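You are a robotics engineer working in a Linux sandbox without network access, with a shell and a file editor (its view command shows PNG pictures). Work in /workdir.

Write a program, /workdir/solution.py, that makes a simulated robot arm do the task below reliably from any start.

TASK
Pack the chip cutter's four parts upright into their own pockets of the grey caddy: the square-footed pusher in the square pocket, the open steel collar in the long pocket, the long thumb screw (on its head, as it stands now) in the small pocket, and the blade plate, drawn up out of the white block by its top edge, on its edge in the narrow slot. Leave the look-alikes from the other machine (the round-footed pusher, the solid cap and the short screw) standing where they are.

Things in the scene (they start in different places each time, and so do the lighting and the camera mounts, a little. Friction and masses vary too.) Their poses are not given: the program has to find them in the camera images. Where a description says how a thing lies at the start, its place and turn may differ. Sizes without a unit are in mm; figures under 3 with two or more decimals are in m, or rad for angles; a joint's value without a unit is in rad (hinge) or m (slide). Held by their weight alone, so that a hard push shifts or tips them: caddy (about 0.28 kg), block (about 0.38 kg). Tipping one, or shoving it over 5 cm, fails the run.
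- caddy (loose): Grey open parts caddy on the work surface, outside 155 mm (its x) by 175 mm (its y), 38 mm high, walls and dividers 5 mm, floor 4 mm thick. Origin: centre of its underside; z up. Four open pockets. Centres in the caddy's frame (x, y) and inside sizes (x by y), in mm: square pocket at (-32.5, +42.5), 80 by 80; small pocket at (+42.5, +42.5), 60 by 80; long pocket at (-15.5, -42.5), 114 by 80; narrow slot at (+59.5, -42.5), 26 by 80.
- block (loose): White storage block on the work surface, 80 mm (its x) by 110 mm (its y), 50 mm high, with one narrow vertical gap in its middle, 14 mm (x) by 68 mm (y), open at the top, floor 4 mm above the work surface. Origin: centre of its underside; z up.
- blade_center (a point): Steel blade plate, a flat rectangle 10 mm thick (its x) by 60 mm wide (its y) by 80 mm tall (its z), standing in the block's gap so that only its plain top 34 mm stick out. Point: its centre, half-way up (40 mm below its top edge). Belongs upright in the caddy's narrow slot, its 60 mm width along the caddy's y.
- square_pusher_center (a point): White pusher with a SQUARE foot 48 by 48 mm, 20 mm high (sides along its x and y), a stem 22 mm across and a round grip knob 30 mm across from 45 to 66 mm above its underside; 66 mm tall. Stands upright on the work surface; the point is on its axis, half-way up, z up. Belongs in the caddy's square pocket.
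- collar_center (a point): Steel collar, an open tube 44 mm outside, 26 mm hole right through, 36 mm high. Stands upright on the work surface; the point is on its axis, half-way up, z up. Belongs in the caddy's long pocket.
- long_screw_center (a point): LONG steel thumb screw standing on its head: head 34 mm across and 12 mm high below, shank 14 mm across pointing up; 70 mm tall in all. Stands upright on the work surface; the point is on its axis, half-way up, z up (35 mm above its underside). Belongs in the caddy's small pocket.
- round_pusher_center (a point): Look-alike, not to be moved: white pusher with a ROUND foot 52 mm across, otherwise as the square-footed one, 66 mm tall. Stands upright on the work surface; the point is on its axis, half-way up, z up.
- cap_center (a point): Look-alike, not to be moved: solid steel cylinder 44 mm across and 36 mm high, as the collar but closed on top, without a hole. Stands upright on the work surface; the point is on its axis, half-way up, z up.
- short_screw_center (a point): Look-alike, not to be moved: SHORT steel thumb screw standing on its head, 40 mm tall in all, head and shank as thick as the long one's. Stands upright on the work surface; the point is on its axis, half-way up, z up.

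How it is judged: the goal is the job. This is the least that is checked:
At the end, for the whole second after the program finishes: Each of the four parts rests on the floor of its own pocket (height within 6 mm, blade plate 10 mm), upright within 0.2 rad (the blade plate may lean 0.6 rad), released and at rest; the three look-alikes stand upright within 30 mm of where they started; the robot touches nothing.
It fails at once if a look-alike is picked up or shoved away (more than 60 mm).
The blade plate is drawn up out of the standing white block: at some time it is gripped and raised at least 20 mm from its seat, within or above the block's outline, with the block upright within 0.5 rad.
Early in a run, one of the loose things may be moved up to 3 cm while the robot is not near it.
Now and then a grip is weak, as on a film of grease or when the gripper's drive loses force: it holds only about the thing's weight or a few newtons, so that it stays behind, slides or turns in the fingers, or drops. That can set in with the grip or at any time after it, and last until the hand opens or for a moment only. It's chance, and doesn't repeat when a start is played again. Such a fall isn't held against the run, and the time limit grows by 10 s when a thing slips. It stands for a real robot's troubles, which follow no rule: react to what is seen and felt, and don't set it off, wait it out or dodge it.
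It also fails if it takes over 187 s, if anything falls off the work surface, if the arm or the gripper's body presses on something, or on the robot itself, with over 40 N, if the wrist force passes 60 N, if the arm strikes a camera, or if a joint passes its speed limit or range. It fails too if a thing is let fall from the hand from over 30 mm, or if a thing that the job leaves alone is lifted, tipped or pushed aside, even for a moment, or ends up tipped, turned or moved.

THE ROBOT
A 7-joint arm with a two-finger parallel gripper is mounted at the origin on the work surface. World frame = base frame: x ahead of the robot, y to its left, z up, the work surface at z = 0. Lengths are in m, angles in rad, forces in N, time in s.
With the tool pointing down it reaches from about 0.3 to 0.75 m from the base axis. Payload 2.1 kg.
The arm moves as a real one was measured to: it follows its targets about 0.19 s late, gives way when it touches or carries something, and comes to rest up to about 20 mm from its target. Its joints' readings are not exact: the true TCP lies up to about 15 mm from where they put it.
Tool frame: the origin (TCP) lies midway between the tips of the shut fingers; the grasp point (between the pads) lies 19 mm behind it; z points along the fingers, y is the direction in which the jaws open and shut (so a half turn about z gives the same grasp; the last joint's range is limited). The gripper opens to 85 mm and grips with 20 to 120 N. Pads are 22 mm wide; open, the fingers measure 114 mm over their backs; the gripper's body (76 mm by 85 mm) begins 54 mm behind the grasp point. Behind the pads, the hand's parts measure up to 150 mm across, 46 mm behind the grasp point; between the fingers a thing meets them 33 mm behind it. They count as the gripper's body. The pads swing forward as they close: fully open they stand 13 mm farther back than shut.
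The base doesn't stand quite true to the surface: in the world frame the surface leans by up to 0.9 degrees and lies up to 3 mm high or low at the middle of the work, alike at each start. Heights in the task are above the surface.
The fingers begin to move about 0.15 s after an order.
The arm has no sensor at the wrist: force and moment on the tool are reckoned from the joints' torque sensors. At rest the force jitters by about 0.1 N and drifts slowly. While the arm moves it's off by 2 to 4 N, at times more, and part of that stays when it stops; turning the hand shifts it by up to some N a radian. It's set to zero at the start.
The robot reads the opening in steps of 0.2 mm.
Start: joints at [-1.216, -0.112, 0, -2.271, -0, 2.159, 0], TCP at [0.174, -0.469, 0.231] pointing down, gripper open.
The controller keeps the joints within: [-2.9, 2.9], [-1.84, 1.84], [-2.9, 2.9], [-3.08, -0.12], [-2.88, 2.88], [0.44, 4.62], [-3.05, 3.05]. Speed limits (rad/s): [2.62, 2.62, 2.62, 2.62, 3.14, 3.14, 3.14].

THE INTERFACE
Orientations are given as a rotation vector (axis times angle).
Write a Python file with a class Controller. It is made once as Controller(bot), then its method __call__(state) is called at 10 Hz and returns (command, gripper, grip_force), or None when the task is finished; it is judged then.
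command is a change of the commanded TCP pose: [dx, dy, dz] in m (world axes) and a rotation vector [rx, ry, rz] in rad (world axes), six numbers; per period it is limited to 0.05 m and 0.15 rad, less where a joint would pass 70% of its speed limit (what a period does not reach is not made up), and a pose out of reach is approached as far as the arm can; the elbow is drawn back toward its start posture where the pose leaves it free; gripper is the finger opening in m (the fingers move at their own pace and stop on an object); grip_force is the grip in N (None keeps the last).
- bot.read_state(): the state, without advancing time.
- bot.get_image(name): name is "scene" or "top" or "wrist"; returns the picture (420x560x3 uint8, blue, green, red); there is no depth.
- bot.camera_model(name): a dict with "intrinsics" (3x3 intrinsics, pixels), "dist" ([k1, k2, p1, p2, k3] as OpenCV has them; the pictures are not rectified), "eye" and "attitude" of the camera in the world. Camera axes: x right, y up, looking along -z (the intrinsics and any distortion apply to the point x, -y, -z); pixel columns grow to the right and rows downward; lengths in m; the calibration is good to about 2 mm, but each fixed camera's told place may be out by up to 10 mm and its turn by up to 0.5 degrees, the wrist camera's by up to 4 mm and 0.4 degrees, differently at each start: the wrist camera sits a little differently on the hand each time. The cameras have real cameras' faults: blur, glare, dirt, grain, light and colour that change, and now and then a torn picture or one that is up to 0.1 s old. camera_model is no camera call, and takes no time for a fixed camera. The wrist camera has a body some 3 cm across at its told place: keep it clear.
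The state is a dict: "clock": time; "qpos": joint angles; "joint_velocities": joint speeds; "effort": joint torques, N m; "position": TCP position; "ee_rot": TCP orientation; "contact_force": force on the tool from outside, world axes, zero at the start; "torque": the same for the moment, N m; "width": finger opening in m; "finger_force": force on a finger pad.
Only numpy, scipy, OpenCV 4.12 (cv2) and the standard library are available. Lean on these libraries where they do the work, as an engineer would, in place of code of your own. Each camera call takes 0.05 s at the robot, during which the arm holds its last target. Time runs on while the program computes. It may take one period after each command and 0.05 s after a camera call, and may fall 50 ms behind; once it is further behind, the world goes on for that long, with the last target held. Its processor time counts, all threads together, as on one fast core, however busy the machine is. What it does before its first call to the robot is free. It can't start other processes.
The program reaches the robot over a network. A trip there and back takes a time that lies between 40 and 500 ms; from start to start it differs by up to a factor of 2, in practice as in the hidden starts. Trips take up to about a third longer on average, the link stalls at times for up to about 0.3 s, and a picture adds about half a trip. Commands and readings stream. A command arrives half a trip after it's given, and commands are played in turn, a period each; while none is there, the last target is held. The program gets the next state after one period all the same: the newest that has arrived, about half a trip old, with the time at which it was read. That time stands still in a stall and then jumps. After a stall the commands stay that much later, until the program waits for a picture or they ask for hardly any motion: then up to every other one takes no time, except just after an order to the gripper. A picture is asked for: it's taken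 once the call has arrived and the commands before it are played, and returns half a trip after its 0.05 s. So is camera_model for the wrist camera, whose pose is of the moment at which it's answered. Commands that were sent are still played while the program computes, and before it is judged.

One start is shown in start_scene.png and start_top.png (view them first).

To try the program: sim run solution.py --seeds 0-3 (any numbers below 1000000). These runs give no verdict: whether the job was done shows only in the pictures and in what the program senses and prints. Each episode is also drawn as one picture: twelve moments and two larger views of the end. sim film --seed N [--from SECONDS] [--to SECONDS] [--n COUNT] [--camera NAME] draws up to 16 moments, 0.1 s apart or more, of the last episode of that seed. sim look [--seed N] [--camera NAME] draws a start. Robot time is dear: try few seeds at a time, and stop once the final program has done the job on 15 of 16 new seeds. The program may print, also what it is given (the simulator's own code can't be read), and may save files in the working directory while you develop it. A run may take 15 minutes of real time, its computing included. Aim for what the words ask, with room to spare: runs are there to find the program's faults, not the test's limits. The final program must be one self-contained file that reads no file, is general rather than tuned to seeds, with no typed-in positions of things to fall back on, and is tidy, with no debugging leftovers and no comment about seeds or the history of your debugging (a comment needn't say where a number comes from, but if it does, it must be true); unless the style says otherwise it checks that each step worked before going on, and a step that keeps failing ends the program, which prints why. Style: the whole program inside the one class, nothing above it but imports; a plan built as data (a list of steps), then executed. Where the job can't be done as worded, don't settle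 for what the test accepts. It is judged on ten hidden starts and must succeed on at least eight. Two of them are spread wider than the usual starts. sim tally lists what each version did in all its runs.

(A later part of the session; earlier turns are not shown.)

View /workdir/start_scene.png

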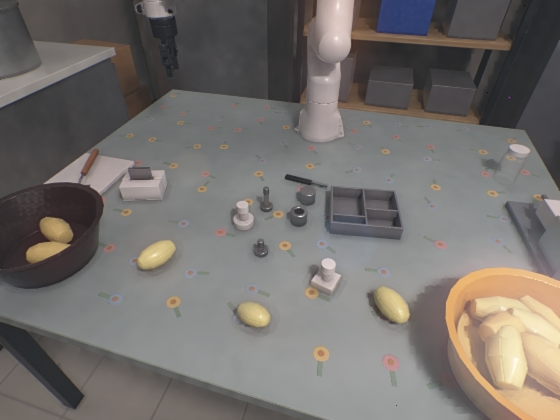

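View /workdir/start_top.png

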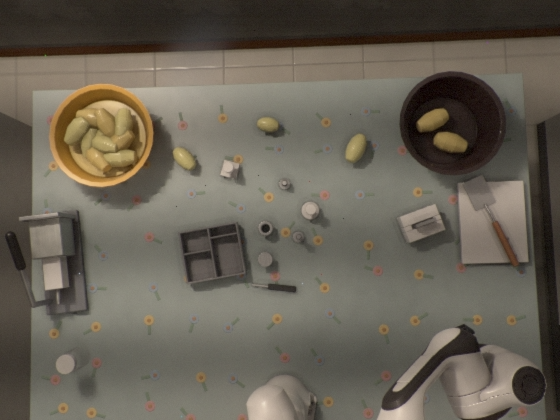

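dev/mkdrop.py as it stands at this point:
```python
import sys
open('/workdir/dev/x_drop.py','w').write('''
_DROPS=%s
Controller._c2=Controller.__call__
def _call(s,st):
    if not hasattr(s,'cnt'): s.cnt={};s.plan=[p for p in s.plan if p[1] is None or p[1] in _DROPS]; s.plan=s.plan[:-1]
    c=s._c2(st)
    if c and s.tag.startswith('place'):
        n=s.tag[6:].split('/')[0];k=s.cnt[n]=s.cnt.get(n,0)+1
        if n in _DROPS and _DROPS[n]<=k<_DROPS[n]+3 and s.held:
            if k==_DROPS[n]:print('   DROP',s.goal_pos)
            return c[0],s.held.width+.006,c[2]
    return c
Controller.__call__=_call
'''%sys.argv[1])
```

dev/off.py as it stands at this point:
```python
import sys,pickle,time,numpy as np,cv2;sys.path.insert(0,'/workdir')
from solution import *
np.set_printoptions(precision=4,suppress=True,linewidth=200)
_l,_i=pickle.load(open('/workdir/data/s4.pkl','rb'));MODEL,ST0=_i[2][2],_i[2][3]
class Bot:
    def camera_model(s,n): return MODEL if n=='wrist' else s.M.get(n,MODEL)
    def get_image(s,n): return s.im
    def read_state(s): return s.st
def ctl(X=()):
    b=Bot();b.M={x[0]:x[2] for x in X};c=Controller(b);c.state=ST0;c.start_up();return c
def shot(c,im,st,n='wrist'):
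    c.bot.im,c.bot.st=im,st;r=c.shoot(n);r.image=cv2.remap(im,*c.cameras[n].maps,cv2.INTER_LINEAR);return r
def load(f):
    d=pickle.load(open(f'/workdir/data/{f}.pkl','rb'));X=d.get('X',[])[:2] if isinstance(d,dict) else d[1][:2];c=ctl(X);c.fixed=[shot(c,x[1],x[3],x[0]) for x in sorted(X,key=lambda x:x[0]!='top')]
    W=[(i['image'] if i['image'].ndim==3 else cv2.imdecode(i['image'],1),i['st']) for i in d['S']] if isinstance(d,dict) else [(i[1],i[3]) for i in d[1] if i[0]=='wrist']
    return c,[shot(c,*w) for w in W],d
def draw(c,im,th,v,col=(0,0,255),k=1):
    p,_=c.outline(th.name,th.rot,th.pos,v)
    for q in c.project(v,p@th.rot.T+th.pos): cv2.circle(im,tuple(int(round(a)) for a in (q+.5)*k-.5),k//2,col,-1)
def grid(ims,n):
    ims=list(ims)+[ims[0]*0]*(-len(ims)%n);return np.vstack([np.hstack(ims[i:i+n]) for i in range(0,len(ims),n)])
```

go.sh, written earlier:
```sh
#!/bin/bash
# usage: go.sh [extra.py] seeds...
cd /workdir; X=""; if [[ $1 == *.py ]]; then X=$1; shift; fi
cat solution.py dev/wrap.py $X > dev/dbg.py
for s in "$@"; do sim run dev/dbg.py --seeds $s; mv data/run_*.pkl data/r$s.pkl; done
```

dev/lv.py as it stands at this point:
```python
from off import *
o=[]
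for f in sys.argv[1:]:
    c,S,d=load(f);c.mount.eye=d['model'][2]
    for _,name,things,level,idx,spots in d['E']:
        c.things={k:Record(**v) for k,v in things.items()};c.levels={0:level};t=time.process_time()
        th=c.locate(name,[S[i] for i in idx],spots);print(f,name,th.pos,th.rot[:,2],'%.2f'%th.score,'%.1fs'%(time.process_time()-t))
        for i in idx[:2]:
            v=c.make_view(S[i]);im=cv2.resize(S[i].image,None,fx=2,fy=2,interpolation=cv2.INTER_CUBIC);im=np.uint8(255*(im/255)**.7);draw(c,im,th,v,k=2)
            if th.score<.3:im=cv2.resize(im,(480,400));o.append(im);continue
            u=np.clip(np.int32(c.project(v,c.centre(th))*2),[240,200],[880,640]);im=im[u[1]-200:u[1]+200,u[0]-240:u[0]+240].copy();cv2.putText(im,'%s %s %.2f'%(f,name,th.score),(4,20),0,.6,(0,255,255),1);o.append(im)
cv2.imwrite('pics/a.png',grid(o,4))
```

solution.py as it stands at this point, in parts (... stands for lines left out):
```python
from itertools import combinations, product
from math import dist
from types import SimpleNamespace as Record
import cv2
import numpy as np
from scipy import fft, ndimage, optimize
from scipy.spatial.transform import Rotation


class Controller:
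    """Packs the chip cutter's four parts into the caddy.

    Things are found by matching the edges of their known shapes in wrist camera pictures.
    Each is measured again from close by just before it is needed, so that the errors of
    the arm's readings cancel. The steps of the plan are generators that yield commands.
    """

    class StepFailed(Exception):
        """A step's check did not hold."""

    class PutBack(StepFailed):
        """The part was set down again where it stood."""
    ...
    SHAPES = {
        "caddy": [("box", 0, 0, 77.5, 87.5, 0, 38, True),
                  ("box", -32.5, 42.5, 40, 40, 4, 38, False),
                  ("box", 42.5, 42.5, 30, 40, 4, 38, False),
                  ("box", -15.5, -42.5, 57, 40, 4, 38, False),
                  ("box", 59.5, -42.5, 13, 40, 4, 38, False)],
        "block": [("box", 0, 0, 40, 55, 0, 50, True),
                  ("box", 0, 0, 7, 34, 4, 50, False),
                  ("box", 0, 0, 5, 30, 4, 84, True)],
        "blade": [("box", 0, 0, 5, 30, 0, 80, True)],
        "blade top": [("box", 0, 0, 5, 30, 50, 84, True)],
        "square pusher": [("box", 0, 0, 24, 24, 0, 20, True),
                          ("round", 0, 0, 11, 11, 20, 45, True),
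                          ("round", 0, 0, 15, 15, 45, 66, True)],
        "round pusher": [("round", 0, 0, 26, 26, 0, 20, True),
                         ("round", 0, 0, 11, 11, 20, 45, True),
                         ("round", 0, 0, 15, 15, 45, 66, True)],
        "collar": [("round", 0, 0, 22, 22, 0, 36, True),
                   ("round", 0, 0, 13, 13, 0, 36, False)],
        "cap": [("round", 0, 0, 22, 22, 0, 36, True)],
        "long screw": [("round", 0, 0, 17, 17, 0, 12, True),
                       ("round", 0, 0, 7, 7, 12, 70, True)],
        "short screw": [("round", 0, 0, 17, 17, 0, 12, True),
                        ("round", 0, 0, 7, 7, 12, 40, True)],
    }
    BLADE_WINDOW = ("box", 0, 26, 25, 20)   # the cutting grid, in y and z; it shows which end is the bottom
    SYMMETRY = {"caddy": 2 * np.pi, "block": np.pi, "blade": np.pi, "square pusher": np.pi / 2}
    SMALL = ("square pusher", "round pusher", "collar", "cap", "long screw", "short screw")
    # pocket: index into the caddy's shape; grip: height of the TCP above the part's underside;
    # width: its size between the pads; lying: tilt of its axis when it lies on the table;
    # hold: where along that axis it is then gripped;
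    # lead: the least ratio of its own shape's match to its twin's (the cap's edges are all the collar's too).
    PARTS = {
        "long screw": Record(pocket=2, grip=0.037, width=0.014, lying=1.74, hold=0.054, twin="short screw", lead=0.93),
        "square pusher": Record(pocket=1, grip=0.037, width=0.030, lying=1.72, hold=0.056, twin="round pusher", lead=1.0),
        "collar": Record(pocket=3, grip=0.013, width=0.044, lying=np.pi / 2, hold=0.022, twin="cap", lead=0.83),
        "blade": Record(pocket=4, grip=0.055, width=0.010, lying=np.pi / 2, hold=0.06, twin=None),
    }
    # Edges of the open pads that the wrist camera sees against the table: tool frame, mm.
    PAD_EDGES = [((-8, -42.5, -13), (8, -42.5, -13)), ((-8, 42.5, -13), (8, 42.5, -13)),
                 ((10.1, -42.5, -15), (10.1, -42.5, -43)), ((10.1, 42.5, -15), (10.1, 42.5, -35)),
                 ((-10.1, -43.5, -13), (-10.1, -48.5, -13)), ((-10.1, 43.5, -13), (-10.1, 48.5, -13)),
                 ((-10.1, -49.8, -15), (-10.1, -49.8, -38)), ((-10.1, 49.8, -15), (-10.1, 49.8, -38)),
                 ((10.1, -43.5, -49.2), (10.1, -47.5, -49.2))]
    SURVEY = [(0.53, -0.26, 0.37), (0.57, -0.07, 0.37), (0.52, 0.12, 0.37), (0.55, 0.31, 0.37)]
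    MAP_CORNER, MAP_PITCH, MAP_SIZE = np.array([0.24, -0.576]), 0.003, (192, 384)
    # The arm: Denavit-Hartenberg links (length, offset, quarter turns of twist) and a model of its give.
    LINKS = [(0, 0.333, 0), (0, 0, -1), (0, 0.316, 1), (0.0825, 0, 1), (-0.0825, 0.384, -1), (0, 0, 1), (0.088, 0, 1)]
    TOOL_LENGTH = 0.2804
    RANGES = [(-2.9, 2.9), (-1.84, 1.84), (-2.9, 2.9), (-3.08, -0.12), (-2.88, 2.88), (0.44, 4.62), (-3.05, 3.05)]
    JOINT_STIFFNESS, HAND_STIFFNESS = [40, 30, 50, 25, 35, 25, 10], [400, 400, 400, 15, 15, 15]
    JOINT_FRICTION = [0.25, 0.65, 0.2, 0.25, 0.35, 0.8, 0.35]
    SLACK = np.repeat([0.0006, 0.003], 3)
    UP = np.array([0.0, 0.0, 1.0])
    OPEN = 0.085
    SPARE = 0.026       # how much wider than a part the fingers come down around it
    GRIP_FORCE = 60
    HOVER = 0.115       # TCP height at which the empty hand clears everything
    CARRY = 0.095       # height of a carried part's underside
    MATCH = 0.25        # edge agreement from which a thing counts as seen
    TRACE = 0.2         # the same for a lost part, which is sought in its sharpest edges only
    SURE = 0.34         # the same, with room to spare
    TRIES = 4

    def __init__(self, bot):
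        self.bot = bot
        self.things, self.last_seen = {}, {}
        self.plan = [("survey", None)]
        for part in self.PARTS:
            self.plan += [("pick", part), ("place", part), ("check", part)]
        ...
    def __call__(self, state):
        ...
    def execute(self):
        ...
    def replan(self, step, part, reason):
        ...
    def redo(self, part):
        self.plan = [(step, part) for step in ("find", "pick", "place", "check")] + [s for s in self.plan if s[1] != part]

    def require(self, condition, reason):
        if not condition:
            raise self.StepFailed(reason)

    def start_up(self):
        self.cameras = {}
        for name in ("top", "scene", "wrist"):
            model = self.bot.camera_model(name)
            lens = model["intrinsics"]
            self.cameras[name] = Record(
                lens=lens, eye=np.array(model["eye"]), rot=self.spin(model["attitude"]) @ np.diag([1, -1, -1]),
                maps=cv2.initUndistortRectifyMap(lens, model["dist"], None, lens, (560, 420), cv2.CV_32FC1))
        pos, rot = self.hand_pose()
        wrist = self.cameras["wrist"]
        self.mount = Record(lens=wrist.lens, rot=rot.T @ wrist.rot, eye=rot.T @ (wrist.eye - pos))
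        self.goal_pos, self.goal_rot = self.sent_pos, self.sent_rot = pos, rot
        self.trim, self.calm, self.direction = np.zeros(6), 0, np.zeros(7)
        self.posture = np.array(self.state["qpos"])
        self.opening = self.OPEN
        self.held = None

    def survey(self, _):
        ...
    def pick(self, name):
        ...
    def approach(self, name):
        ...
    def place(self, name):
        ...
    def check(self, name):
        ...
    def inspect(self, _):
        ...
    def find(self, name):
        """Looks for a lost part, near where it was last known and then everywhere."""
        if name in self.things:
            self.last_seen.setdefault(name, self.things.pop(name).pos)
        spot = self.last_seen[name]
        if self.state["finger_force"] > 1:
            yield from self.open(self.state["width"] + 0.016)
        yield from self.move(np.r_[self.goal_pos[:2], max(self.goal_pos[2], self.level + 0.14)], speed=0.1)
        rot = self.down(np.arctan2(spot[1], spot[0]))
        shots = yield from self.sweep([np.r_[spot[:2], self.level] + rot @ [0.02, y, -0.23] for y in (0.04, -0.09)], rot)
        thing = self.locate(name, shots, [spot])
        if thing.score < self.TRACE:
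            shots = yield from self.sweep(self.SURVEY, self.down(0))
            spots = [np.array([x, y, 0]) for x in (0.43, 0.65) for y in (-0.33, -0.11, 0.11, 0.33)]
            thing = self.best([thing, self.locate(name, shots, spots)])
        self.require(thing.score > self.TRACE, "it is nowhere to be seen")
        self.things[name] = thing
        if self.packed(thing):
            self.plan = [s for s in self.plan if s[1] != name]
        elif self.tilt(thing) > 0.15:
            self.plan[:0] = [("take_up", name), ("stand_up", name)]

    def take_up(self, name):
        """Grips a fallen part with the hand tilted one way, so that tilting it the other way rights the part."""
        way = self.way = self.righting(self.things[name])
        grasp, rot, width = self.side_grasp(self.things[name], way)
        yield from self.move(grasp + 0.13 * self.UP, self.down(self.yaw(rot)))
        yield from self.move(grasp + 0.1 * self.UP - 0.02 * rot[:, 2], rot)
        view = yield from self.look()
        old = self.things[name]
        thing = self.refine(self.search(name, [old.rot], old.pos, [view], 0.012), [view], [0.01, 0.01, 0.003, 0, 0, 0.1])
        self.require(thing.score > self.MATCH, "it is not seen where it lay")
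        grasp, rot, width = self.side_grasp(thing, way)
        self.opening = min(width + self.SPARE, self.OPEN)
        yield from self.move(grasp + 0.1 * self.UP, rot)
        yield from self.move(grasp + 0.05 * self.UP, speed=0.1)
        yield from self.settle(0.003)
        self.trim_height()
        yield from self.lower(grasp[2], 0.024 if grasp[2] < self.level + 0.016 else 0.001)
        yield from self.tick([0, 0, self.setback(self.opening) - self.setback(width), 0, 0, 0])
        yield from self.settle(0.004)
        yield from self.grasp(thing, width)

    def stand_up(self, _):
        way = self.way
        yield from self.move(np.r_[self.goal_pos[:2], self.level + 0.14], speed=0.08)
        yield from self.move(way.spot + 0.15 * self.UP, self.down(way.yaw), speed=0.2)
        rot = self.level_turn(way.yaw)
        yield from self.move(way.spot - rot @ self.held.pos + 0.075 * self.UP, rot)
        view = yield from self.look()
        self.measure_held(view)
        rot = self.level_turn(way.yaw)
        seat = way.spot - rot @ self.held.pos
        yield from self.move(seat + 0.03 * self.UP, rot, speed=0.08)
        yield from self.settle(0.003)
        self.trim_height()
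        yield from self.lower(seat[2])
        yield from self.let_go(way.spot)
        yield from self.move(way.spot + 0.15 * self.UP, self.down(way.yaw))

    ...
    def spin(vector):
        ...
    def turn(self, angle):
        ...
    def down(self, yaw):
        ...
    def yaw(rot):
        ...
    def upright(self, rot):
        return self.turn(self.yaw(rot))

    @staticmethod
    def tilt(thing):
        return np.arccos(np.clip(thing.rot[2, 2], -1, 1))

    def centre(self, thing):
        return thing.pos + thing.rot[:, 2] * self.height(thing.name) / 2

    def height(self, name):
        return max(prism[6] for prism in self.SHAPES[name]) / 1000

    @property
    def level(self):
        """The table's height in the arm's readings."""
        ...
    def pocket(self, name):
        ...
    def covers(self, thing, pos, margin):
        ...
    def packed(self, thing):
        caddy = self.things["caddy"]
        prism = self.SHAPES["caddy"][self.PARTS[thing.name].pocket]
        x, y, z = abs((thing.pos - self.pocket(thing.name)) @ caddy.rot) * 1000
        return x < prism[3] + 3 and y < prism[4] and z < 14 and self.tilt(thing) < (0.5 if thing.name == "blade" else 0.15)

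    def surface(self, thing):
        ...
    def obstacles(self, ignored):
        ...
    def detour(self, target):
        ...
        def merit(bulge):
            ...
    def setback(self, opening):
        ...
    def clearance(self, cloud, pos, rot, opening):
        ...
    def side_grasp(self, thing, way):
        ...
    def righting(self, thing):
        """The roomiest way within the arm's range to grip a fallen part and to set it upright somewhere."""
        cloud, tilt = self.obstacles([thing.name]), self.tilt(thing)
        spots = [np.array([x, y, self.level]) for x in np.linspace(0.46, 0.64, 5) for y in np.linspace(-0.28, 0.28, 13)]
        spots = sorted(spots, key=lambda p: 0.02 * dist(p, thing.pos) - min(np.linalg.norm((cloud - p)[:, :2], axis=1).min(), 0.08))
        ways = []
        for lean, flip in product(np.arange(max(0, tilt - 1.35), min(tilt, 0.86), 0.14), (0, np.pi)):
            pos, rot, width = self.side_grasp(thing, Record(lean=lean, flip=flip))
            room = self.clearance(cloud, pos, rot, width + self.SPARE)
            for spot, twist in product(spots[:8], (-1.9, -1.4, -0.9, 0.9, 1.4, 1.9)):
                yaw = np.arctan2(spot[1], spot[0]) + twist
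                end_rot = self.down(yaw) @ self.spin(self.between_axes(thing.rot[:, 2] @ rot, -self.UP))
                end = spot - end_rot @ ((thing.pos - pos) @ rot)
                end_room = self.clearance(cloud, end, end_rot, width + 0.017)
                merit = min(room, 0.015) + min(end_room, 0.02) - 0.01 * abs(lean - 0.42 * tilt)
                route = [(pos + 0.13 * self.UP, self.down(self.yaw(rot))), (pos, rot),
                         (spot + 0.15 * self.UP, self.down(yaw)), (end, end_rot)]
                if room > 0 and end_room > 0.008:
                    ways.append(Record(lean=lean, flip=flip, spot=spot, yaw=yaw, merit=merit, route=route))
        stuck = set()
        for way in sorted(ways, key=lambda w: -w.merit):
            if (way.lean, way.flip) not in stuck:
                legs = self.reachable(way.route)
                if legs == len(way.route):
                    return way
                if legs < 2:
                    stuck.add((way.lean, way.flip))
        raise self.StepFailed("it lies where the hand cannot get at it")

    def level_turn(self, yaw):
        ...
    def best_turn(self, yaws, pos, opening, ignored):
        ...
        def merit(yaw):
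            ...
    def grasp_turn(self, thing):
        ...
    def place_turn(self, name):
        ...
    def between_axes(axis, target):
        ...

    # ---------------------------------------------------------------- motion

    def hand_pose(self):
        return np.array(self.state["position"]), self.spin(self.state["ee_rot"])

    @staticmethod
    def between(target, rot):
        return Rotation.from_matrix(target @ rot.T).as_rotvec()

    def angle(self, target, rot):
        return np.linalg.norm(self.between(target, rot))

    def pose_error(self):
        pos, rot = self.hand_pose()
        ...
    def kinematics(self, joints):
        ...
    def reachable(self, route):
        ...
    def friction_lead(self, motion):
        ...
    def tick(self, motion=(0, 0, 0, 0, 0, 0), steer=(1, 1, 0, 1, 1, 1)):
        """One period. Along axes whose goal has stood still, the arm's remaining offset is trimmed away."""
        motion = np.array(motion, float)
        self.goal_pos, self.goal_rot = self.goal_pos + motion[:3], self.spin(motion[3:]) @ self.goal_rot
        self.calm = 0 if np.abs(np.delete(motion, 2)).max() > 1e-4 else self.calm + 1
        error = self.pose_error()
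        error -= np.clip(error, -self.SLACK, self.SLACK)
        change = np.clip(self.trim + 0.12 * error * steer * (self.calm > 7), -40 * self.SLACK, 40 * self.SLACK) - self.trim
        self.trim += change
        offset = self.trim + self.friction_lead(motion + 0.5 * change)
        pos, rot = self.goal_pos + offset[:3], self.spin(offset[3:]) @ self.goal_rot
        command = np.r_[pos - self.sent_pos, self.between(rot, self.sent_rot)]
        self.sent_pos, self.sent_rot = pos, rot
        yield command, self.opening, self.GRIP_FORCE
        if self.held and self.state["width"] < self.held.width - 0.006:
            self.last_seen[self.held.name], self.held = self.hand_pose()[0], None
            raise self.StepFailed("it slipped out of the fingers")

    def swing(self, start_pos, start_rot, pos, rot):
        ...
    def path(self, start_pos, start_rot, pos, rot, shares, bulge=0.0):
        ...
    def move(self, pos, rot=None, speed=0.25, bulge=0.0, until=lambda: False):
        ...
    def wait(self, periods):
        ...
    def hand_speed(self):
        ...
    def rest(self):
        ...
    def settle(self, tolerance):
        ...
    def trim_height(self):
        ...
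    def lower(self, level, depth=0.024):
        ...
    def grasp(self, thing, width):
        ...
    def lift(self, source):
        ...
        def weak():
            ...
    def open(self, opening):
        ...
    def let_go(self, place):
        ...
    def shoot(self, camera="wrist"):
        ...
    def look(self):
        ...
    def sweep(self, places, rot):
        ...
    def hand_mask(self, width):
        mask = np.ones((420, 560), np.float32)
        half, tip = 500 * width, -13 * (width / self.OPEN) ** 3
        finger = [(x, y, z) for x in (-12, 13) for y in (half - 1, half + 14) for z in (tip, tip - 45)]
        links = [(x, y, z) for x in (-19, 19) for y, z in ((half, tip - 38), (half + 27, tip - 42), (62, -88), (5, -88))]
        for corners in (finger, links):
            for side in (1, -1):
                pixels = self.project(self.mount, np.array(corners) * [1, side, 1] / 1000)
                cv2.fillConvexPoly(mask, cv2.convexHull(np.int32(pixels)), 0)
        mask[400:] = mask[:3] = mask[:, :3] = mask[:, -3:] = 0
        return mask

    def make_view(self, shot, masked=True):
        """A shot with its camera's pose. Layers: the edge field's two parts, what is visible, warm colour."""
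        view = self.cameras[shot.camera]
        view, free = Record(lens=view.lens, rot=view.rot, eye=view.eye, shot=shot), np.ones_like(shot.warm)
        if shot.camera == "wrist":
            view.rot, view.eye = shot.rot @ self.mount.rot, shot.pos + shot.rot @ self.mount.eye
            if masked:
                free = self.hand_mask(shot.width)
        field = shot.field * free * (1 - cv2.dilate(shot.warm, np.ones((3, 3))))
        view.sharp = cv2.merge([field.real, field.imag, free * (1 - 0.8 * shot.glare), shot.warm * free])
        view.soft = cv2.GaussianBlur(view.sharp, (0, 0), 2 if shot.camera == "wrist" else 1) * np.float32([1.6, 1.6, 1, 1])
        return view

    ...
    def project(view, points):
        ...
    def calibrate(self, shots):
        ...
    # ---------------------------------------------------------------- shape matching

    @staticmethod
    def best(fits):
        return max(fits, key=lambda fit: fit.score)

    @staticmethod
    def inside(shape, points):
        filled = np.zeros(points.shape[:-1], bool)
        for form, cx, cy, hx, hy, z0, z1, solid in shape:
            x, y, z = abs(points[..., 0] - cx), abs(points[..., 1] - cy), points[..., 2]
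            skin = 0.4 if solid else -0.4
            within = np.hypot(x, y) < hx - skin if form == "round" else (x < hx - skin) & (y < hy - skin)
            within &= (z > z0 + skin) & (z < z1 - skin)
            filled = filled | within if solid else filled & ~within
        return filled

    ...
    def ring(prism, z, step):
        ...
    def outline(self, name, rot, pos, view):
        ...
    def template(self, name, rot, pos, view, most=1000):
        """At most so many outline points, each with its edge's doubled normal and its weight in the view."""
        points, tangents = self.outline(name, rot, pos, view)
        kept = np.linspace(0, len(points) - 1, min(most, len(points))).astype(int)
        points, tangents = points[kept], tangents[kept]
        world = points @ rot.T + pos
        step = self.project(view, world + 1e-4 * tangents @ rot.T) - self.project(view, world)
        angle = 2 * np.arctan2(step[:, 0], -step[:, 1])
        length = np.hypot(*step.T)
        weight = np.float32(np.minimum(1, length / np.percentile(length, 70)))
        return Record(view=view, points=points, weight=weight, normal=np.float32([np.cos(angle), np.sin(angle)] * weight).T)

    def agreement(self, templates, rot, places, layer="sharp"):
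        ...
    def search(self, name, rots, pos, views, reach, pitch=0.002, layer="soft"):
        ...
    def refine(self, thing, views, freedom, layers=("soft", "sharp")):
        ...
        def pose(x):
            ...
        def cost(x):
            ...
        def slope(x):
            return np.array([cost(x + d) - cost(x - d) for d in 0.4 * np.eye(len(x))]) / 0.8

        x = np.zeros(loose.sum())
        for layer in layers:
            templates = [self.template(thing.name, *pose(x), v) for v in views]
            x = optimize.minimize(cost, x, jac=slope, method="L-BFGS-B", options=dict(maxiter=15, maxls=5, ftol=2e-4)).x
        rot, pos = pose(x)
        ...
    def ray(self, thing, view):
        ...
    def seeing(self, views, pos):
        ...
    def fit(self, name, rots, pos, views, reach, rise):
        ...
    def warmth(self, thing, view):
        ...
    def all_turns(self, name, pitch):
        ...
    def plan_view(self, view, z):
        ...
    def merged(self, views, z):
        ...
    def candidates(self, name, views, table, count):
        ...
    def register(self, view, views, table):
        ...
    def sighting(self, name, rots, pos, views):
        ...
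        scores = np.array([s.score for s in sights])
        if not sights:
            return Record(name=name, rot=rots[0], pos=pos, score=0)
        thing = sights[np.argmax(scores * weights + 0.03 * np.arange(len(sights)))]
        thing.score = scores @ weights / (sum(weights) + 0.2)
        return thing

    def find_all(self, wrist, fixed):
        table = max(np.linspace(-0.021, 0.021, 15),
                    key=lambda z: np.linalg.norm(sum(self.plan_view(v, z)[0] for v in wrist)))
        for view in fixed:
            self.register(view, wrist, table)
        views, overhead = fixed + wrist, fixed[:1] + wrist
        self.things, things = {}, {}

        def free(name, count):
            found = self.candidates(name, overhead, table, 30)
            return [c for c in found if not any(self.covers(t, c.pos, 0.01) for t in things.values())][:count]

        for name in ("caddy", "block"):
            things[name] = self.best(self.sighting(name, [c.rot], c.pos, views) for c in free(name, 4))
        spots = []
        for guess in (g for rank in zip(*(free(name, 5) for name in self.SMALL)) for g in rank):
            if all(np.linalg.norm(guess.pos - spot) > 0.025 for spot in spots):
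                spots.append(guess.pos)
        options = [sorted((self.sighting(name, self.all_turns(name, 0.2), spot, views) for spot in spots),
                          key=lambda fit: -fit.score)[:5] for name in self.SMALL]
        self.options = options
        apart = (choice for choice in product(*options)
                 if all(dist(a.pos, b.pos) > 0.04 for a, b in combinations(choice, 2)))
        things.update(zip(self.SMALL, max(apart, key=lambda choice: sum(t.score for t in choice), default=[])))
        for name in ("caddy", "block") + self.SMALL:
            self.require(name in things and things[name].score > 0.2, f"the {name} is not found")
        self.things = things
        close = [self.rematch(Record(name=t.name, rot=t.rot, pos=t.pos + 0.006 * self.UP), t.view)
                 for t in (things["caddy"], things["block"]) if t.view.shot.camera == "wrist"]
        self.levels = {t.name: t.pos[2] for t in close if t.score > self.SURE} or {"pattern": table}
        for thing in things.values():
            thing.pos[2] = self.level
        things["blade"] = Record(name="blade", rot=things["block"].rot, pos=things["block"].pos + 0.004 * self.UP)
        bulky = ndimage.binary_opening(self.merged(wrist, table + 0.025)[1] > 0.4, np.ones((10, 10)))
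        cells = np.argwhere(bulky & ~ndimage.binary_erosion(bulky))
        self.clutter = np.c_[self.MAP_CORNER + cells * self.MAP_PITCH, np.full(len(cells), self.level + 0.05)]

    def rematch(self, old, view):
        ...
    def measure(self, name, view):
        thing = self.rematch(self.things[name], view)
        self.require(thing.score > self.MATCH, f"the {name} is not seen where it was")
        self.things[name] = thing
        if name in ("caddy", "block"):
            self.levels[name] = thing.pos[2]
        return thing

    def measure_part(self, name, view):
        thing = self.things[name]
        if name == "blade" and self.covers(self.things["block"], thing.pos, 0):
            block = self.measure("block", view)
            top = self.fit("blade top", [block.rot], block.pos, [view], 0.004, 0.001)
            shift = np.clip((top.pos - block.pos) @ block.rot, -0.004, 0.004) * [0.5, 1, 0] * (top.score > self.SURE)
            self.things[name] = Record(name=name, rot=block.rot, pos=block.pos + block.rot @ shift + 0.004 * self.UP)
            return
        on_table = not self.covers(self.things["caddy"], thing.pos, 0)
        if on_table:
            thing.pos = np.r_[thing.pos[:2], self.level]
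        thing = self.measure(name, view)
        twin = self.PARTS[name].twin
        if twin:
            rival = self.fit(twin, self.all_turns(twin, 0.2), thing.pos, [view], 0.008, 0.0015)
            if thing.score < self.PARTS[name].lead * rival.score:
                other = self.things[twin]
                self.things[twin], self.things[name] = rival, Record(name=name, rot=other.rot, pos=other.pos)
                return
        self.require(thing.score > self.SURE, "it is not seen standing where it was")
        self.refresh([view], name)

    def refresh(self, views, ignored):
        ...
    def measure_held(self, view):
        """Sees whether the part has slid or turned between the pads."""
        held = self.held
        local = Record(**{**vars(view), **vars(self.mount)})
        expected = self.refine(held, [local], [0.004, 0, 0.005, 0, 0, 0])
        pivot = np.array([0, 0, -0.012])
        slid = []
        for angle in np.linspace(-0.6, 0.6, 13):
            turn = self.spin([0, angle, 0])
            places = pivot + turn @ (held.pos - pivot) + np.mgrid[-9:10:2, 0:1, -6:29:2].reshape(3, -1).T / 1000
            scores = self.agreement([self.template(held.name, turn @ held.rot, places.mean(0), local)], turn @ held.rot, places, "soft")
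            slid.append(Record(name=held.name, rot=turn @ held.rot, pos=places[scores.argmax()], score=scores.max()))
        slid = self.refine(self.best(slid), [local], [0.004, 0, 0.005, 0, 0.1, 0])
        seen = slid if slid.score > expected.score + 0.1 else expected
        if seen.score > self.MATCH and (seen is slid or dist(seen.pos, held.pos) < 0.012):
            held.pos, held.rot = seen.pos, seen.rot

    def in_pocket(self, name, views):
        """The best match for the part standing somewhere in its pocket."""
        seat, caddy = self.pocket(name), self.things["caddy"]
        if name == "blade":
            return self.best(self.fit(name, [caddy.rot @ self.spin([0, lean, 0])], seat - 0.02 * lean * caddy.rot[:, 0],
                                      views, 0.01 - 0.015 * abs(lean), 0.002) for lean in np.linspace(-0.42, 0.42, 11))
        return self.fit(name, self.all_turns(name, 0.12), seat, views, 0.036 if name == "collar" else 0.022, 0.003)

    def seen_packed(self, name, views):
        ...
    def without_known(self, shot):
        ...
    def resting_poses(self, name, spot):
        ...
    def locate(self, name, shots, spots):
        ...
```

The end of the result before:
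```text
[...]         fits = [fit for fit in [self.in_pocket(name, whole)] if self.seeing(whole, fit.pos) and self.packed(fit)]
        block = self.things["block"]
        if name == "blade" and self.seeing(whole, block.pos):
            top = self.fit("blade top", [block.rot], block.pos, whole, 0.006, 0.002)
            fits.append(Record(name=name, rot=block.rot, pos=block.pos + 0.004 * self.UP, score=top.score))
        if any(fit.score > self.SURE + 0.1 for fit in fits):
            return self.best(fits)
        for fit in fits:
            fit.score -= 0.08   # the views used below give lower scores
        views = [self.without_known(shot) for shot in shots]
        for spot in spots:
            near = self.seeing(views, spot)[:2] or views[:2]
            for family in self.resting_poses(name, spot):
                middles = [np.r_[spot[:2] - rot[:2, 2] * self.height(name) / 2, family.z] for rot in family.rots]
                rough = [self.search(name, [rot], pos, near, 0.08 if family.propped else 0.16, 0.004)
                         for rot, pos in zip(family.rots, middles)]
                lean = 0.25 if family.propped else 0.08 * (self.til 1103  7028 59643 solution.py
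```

```bash
cd /workdir; python3 - <<'E'
s=open('solution.py').read()
def one(a,b):
    global s
    assert s.count(a)==1,(a,s.count(a));s=s.replace(a,b)
one("        self.options = options\n","")
one('''    def centre(self, thing):
        return thing.pos + thing.rot[:, 2] * self.height(thing.name) / 2

''','')
one("TRIES = 4","TRIES = 5")
one('''    TRACE = 0.2         # the same for a lost part, which is sought in its sharpest edges only
    SURE = 0.34         # the same, with room to spare
''','''    SURE = 0.34         # the same, with room to spare
    TRACE = 0.2         # the least that is followed up with a closer look
''')
one("things[name].score > 0.2,","things[name].score > self.TRACE,")
one('''    Things are found by matching the edges of their known shapes in wrist camera pictures.
    Each is measured again from close by just before it is needed, so that the errors of
    the arm's readings cancel. The steps of the plan are generators that yield commands.
''','''    Things are found by matching the edges of their known shapes in the pictures. Each is
    measured again with the wrist camera just before it is needed, so that the errors of the
    arm's readings cancel. The plan is a list of (step, part); each step is a generator of
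    commands that checks its own result, and a failed step puts its remedy on the plan.
''')
one('''    # pocket: index into the caddy's shape; grip: height of the TCP above the part's underside;
    # width: its size between the pads; lying: tilt of its axis when it lies on the table;
    # hold: where along that axis it is then gripped;
    # lead: the least ratio of its own shape's match to its twin's (the cap's edges are all the collar's too).
''','''    # pocket: index into the caddy's shape.  grip: height of the TCP above the part's underside.
    # width: its size between the pads.  lying: the tilt of its axis when it lies on the table.
    # hold: where along that axis it is then gripped.  twin: its look-alike.
    # lead: the least ratio of its own shape's match to its twin's (the collar has all the cap's edges).
''')
one('''        "square pusher": Record(pocket=1, grip=0.037, width=0.030, lying=1.72, hold=0.056, twin="round pusher", lead=1.0),''','''        "square pusher": Record(pocket=1, grip=0.037, width=0.03, lying=1.72, hold=0.056, twin="round pusher", lead=1),''')
one("    SURVEY = [","    # TCP places from which the wrist camera covers the work area, and the grid of the map made of it.\n    SURVEY = [")
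one("    SLACK = np.repeat([0.0006, 0.003], 3)","    SLACK = np.repeat([0.0006, 0.003], 3)   # pose error that is left uncorrected")
one('''        self.plan = [(step, part) for step in ("find", "pick", "place", "check")] + [s for s in self.plan if s[1] != part]
''','''        self.strike(part)
        self.plan[:0] = [(step, part) for step in ("find", "pick", "place", "check")]

    def strike(self, part):
        self.plan = [step for step in self.plan if step[1] != part]
''')
one("            self.plan = [s for s in self.plan if s[1] != name]\n","            self.strike(name)\n")
one('''        shots = yield from self.sweep([np.r_[spot[:2], self.level] + rot @ [0.02, y, -0.23] for y in (0.04, -0.09)], rot)
''','''        places = [np.r_[spot[:2], self.level] + rot @ [0.02, y, -0.23] for y in (0.04, -0.09)]
        shots = yield from self.sweep(places, rot)
''')
one('''        thing = self.refine(self.search(name, [old.rot], old.pos, [view], 0.012), [view], [0.01, 0.01, 0.003, 0, 0, 0.1])
''','''        thing = self.search(name, [old.rot], old.pos, [view], 0.012)
        thing = self.refine(thing, [view], [0.01, 0.01, 0.003, 0, 0, 0.1])
''')
one('''        spots = sorted(spots, key=lambda p: 0.02 * dist(p, thing.pos) - min(np.linalg.norm((cloud - p)[:, :2], axis=1).min(), 0.08))
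''','''        spots.sort(key=lambda p: 0.02 * dist(p, thing.pos) - min(np.hypot(*(cloud - p).T[:2]).min(), 0.08))
''')
one('''        change = np.clip(self.trim + 0.12 * error * steer * (self.calm > 7), -40 * self.SLACK, 40 * self.SLACK) - self.trim
''','''        limit = 40 * self.SLACK
        change = np.clip(self.trim + 0.12 * error * steer * (self.calm > 7), -limit, limit) - self.trim
''')
one('"""One period. Along axes whose goal has stood still, the arm\'s remaining offset is trimmed away."""','"""One period. While the goal keeps its line and attitude, the arm\'s offset from them is trimmed away."""')
one('''        links = [(x, y, z) for x in (-19, 19) for y, z in ((half, tip - 38), (half + 27, tip - 42), (62, -88), (5, -88))]
''','''        links = [(x, y, z) for x in (-19, 19)
                 for y, z in ((half, tip - 38), (half + 27, tip - 42), (62, -88), (5, -88))]
''')
one("half, tip = 500 * width, -13 * (width / self.OPEN) ** 3","half, tip = 500 * width, -1000 * self.setback(width)")
one('''        view.soft = cv2.GaussianBlur(view.sharp, (0, 0), 2 if shot.camera == "wrist" else 1) * np.float32([1.6, 1.6, 1, 1])
''','''        blur = 2 if shot.camera == "wrist" else 1
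        view.soft = cv2.GaussianBlur(view.sharp, (0, 0), blur) * np.float32([1.6, 1.6, 1, 1])
''')
one('''        return Record(view=view, points=points, weight=weight, normal=np.float32([np.cos(angle), np.sin(angle)] * weight).T)''','''        normal = np.float32([np.cos(angle), np.sin(angle)] * weight).T
        return Record(view=view, points=points, weight=weight, normal=normal)''')
one('''        slid = []
''','''        shifts = np.mgrid[-9:10:2, 0:1, -6:29:2].reshape(3, -1).T / 1000
        slid = []
''')
one('''            places = pivot + turn @ (held.pos - pivot) + np.mgrid[-9:10:2, 0:1, -6:29:2].reshape(3, -1).T / 1000
            scores = self.agreement([self.template(held.name, turn @ held.rot, places.mean(0), local)], turn @ held.rot, places, "soft")
            slid.append(Record(name=held.name, rot=turn @ held.rot, pos=places[scores.argmax()], score=scores.max()))
''','''            rot, places = turn @ held.rot, pivot + turn @ (held.pos - pivot) + shifts
            scores = self.agreement([self.template(held.name, rot, places.mean(0), local)], rot, places, "soft")
            slid.append(Record(name=held.name, rot=rot, pos=places[scores.argmax()], score=scores.max()))
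''')
one('''            x = optimize.minimize(cost, x, jac=slope, method="L-BFGS-B", options=dict(maxiter=15, maxls=5, ftol=2e-4)).x''','''            x = optimize.minimize(cost, x, jac=slope, method="L-BFGS-B",
                                  options=dict(maxiter=15, maxls=5, ftol=2e-4)).x''')
one('''        return x < prism[3] + 3 and y < prism[4] and z < 14 and self.tilt(thing) < (0.5 if thing.name == "blade" else 0.15)''','''        lean = 0.5 if thing.name == "blade" else 0.15
        return x < prism[3] + 3 and y < prism[4] and z < 14 and self.tilt(thing) < lean''')
one('''        return self.fit(name, self.all_turns(name, 0.12), seat, views, 0.036 if name == "collar" else 0.022, 0.003)''','''        reach = 0.036 if name == "collar" else 0.024
        return self.fit(name, self.all_turns(name, 0.12), seat, views, reach, 0.003)''')
one("    def find_all(self, wrist, fixed):\n",'    def find_all(self, wrist, fixed):\n        """Finds the caddy, the block and the six small parts, and notes bulky clutter as obstacles."""\n')
one("    def measure_part(self, name, view):\n",'    def measure_part(self, name, view):\n        """Measures the part below the hand; if it proves to be the twin, the two change places."""\n')
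one("    def stand_up(self, _):\n",'    def stand_up(self, _):\n        """Sets the part that was taken up on a free spot of the table, upright."""\n')
one("    def start_up(self):\n",'    def start_up(self):\n        """Reads the camera models and starts the commanded pose at the hand\'s."""\n')
one("    def between(target, rot):\n",'    def between(target, rot):\n        """The rotation vector that takes rot to target."""\n')
one("    def inside(shape, points):\n",'    def inside(shape, points):\n        """Which of the points (mm, in the shape\'s frame) lie in its material."""\n')
open('solution.py','w').write(s)
E
awk 'length>120{print FILENAME": "FNR": "length}' solution.py; sed -i 's/c.centre(th)/(th.pos+th.rot[:,2]*.03)/' dev/lv.py
python3 dev/mkdrop.py "{'square pusher':7,'collar':6}"; dev/go.sh dev/x_drop.py 29 | grep -vE "measure|fits" | cut -c1-170; cp data/r29.pkl data/d29.pkl;  dev/go.sh 23 22 | grep -vE "^ +(closed)|check|drawn|^1 run|printed" | cut -c1-170
```

```text
solution.py: 914: 121
seed 29: stopped at 187.01 s: out of time (187.01 s, 98.53 s of it while the program computed)
  peaks (forces smoothed over 0.04 s; joint_speed as a share of its limit): {'wrist_N': 2.56, 'joint_speed': 0.27}
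  printed:
    0.0 survey None
       found caddy 0.47 block 0.51 square pusher 0.45 round pusher 0.53 collar 0.55 cap 0.52 long screw 0.30 short screw 0.39 0.00042091971681334746
    10.7 pick square pusher
       closed 0.0283 59.1 [ 0.0009  0.0007 -0.0007 -0.0002  0.0004  0.0015]
    20.9 place square pusher
       DROP [0.5769 0.2037 0.1329]
    22.4 s: 'place square pusher' failed: it slipped out of the fingers
    22.4 find square pusher
       located [0.6815 0.2421 0.0244] axis [-0.1095 -0.9914 -0.0722] 0.15
       located [0.6933 0.1951 0.0293] axis [ 0.1179  0.9803 -0.1586] 0.34
    40.8 take_up square pusher
    40.8 s: 'take_up square pusher' failed: it lies where the hand cannot get at it
    40.8 find square pusher
       located [0.676  0.1965 0.0287] axis [ 0.0921  0.9794 -0.1799] 0.16
       located [0.6931 0.1951 0.0298] axis [ 0.1156  0.9803 -0.16  ] 0.34
    74.6 take_up square pusher
    74.6 s: 'take_up square pusher' failed: it lies where the hand cannot get at it
    74.6 find square pusher
       located [0.6772 0.1968 0.027 ] axis [ 0.0987  0.9809 -0.1677] 0.15
       located [0.6946 0.1944 0.0274] axis [ 0.116   0.9796 -0.164 ] 0.34
    106.4 take_up square pusher
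    106.4 s: 'take_up square pusher' failed: it lies where the hand cannot get at it
    106.4 find square pusher
       located [0.6747 0.1971 0.0296] axis [ 0.1085  0.9808 -0.1621] 0.17
       located [0.6934 0.1951 0.0293] axis [ 0.1167  0.9798 -0.1625] 0.34
    140.4 take_up square pusher
    140.4 s: 'take_up square pusher' failed: it lies where the hand cannot get at it
    140.4 find square pusher
       located [0.6751 0.1969 0.028 ] axis [ 0.1007  0.9796 -0.1739] 0.15
       located [0.6947 0.1947 0.0268] axis [ 0.1189  0.9794 -0.1634] 0.34
    173.3 take_up square pusher
    173.3 s: 'take_up square pusher' failed: it lies where the hand cannot get at it
    Giving up: 'take_up square pusher' keeps failing.
seed 29 drawn, picture: /workdir/pics/film_24_29.png
1 run
seed 23: ran (87.18 s, 4.55 s of it while the program computed)
  peaks (forces smoothed over 0.04 s; joint_speed as a share of its limit): {'wrist_N': 8.66, 'joint_speed': 0.3}
    0.0 survey None
       found caddy 0.50 block 0.49 square pusher 0.53 round pusher 0.47 collar 0.59 cap 0.59 long screw 0.40 short screw 0.42 -0.001988396300449196
    10.4 pick long screw
       measure long screw [ 0.7188  0.0244 -0.0027] d [-3.1877 -4.6398 -0.7074] yaw 0.00 sc 0.53
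       fits 
    20.9 place long screw
       held [ 0.4972 -0.     38.0391] [-1.4901  0.     33.7344] tilt 0.00 ['0.36', '0.35']
       measure caddy [0.4675 0.368  0.0055] d [-6.513  -0.9651  7.5132] yaw -0.40 sc 0.62
       gap -0.2 mm err [-0.0005 -0.0002  0.002   0.0062  0.004 ]
       packed long screw True 0.58 [ 3.3977  2.1344 -3.2676] tilt 0.00
    29.8 pick square pusher
       measure square pusher [ 0.5378 -0.0871 -0.003 ] d [-5.2237  0.9083 -0.4475] yaw -0.07 sc 0.61
       fits square pusher 0.61
    37.7 place square pusher
       held [ 0.8574  0.     38.7366] [-1.3253  0.     36.144 ] tilt 0.00 ['0.29', '0.33']
       measure caddy [0.4664 0.3689 0.0065] d [-1.0992  0.8829  0.9327] yaw -0.39 sc 0.64
       gap -0.7 mm err [-0.0003  0.0002  0.0021  0.0038  0.0125]
       packed square pusher True 0.61 [ 1.3992  1.4387 -0.1412] tilt 0.00
    48.3 pick collar
       measure collar [ 0.539  0.163 -0.002] d [-5.9526  2.9883  0.0341] yaw 0.00 sc 0.63
       fits 
    56.4 place collar
       held [-1.8322 -0.     17.5864] [-3.4226  0.     14.8767] tilt 0.00 ['0.46', '0.47']
       measure caddy [0.4662 0.3685 0.0077] d [-0.2296 -0.457   1.2668] yaw -0.39 sc 0.62
       gap -3.1 mm err [-0.0004 -0.0002 -0.0015  0.0033  0.004 ]
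       packed collar True 0.76 [ 0.989   2.5176 -5.5303] tilt 0.00
    65.3 pick blade
       measure block [ 0.5109 -0.2155 -0.0021] d [-1.2813 -0.6934  0.8014] yaw 2.92 sc 0.58
       fits block 0.58
    73.6 place blade
       held [-1.2136  0.     55.7356] [ 1.7745  0.     54.1138] tilt 0.00 ['0.33', '0.33']
       measure caddy [0.4679 0.3672 0.0066] d [ 1.7118 -1.3025 -1.1201] yaw -0.39 sc 0.58
       gap 0.3 mm err [-0.0018  0.0009 -0.0036  0.0053 -0.0063]
       packed blade True 0.66 [ 3.3104  1.6708 -1.0973] tilt 0.02
    83.3 inspect None
       measure caddy [0.4676 0.3694 0.0074] d [-0.226   2.2464  0.8173] yaw -0.39 sc 0.64
       packed long screw True 0.62 [ 3.2046  2.6601 -4.2482] tilt 0.00
       packed square pusher True 0.64 [2.0821 0.679  1.3164] tilt 0.00
       packed collar True 0.74 [ 1.2771  0.5082 -6.5088] tilt 0.00
       packed blade True 0.64 [ 3.9826  0.7568 -1.9255] tilt 0.02
    All four parts are packed.
seed 22: ran (99.52 s, 5.04 s of it while the program computed)
  peaks (forces smoothed over 0.04 s; joint_speed as a share of its limit): {'wrist_N': 9.37, 'joint_speed': 0.37}
    0.0 survey None
       found caddy 0.53 block 0.47 square pusher 0.50 round pusher 0.52 collar 0.55 cap 0.61 long screw 0.42 short screw 0.42 -0.002334241670170585
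    11.7 pick long screw
       measure long screw [ 0.4538 -0.0726 -0.0042] d [-0.2322  2.4308 -1.8342] yaw 0.00 sc 0.57
       fits 
    22.3 place long screw
       held [ 1.6334 -0.     37.8265] [-0.4945  0.     33.6061] tilt 0.00 ['0.39', '0.34']
       measure caddy [ 0.5431 -0.2188 -0.0001] d [-7.9212 -0.8275  2.2084] yaw 0.15 sc 0.58
       gap -1.1 mm err [-0.0008  0.0001 -0.0018  0.0035 -0.0003]
       packed long screw True 0.71 [ 3.1609 -1.2489 -2.0527] tilt 0.00
    31.4 pick square pusher
       measure square pusher [ 0.5609  0.0291 -0.0025] d [-4.0641  0.1083 -2.6364] yaw 1.38 sc 0.57
       fits square pusher 0.56
    38.6 place square pusher
       held [ 1.4222 -0.     38.0851] [ 0.155   0.     35.3309] tilt 0.00 ['0.34', '0.33']
       measure caddy [ 0.5435 -0.2181  0.0007] d [0.462  0.7133 0.8272] yaw 0.16 sc 0.54
       gap -2.2 mm err [-0.0001  0.0003 -0.0032  0.0008 -0.0061]
       packed square pusher True 0.68 [ 1.2766 -1.0654 -0.081 ] tilt 0.00
    48.1 pick collar
       measure collar [ 0.4881  0.0123 -0.0022] d [ 2.1578  0.762  -2.6856] yaw 0.00 sc 0.57
       fits long screw 0.39
    56.1 place collar
       held [-1.1449  0.     17.0758] [-3.7077  0.     14.9068] tilt 0.00 ['0.45', '0.46']
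       measure caddy [ 0.5425 -0.2188 -0.0003] d [-1.0445 -0.636  -1.0416] yaw 0.15 sc 0.54
       gap -1.1 mm err [ 0.0008  0.0004  0.0027 -0.0008 -0.0034]
       packed collar True 0.73 [ 0.9843 -2.613  -3.2246] tilt 0.00
    66.0 pick blade
       measure block [0.5346 0.3595 0.0024] d [-6.3518 -2.4932  4.7559] yaw 0.31 sc 0.61
       fits block 0.60
       gap 11.4 mm err [ 0.0021  0.0004  0.0003 -0.0037 -0.0048]
    78.5 s: 'pick blade' failed: the grip was weak
    78.5 pick blade
       measure block [0.5336 0.3604 0.0052] d [-1.0914  0.889   2.7637] yaw 0.30 sc 0.57
       fits block 0.57
    84.4 place blade
       held [-0.1979 -0.     56.0164] [-1.6271  0.     54.3873] tilt 0.00 ['0.34', '0.36']
       measure caddy [ 0.5434 -0.2192 -0.0015] d [ 0.8943 -0.4845 -1.1612] yaw 0.15 sc 0.59
       gap 0.7 mm err [ 0.0005 -0.0003 -0.003   0.0027  0.0074]
       packed blade True 0.61 [ 1.2792  0.4154 -1.2546] tilt 0.01
    95.2 inspect None
       measure caddy [ 0.5442 -0.2197 -0.0009] d [ 0.7695 -0.4638  0.6254] yaw 0.15 sc 0.62
       packed long screw True 0.70 [ 1.9468 -1.9134 -1.0488] tilt 0.00
       packed square pusher True 0.65 [ 1.5032 -1.0994 -0.7413] tilt 0.00
       packed collar True 0.77 [ 0.1788 -1.9719 -3.1466] tilt 0.00
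       packed blade True 0.51 [1.7745 0.3445 0.2317] tilt 0.01
    All four parts are packed.
```

```bash
cd /workdir; cat > dev/t10.py <<'E'
from off import *
c,S,d=load('d29');c.mount.eye=d['model'][2]
_,name,things,level,idx,spots=d['E'][0];c.things={k:Record(**v) for k,v in things.items()}
cv2.imwrite('pics/a.png',grid([S[i].image for i in idx+[idx[1]+3,idx[1]+4]],2));print(spots)
E
python3 dev/t10.py
```

View /workdir/pics/a.png

```text
[array([0.5176, 0.2441, 0.1349])]
```

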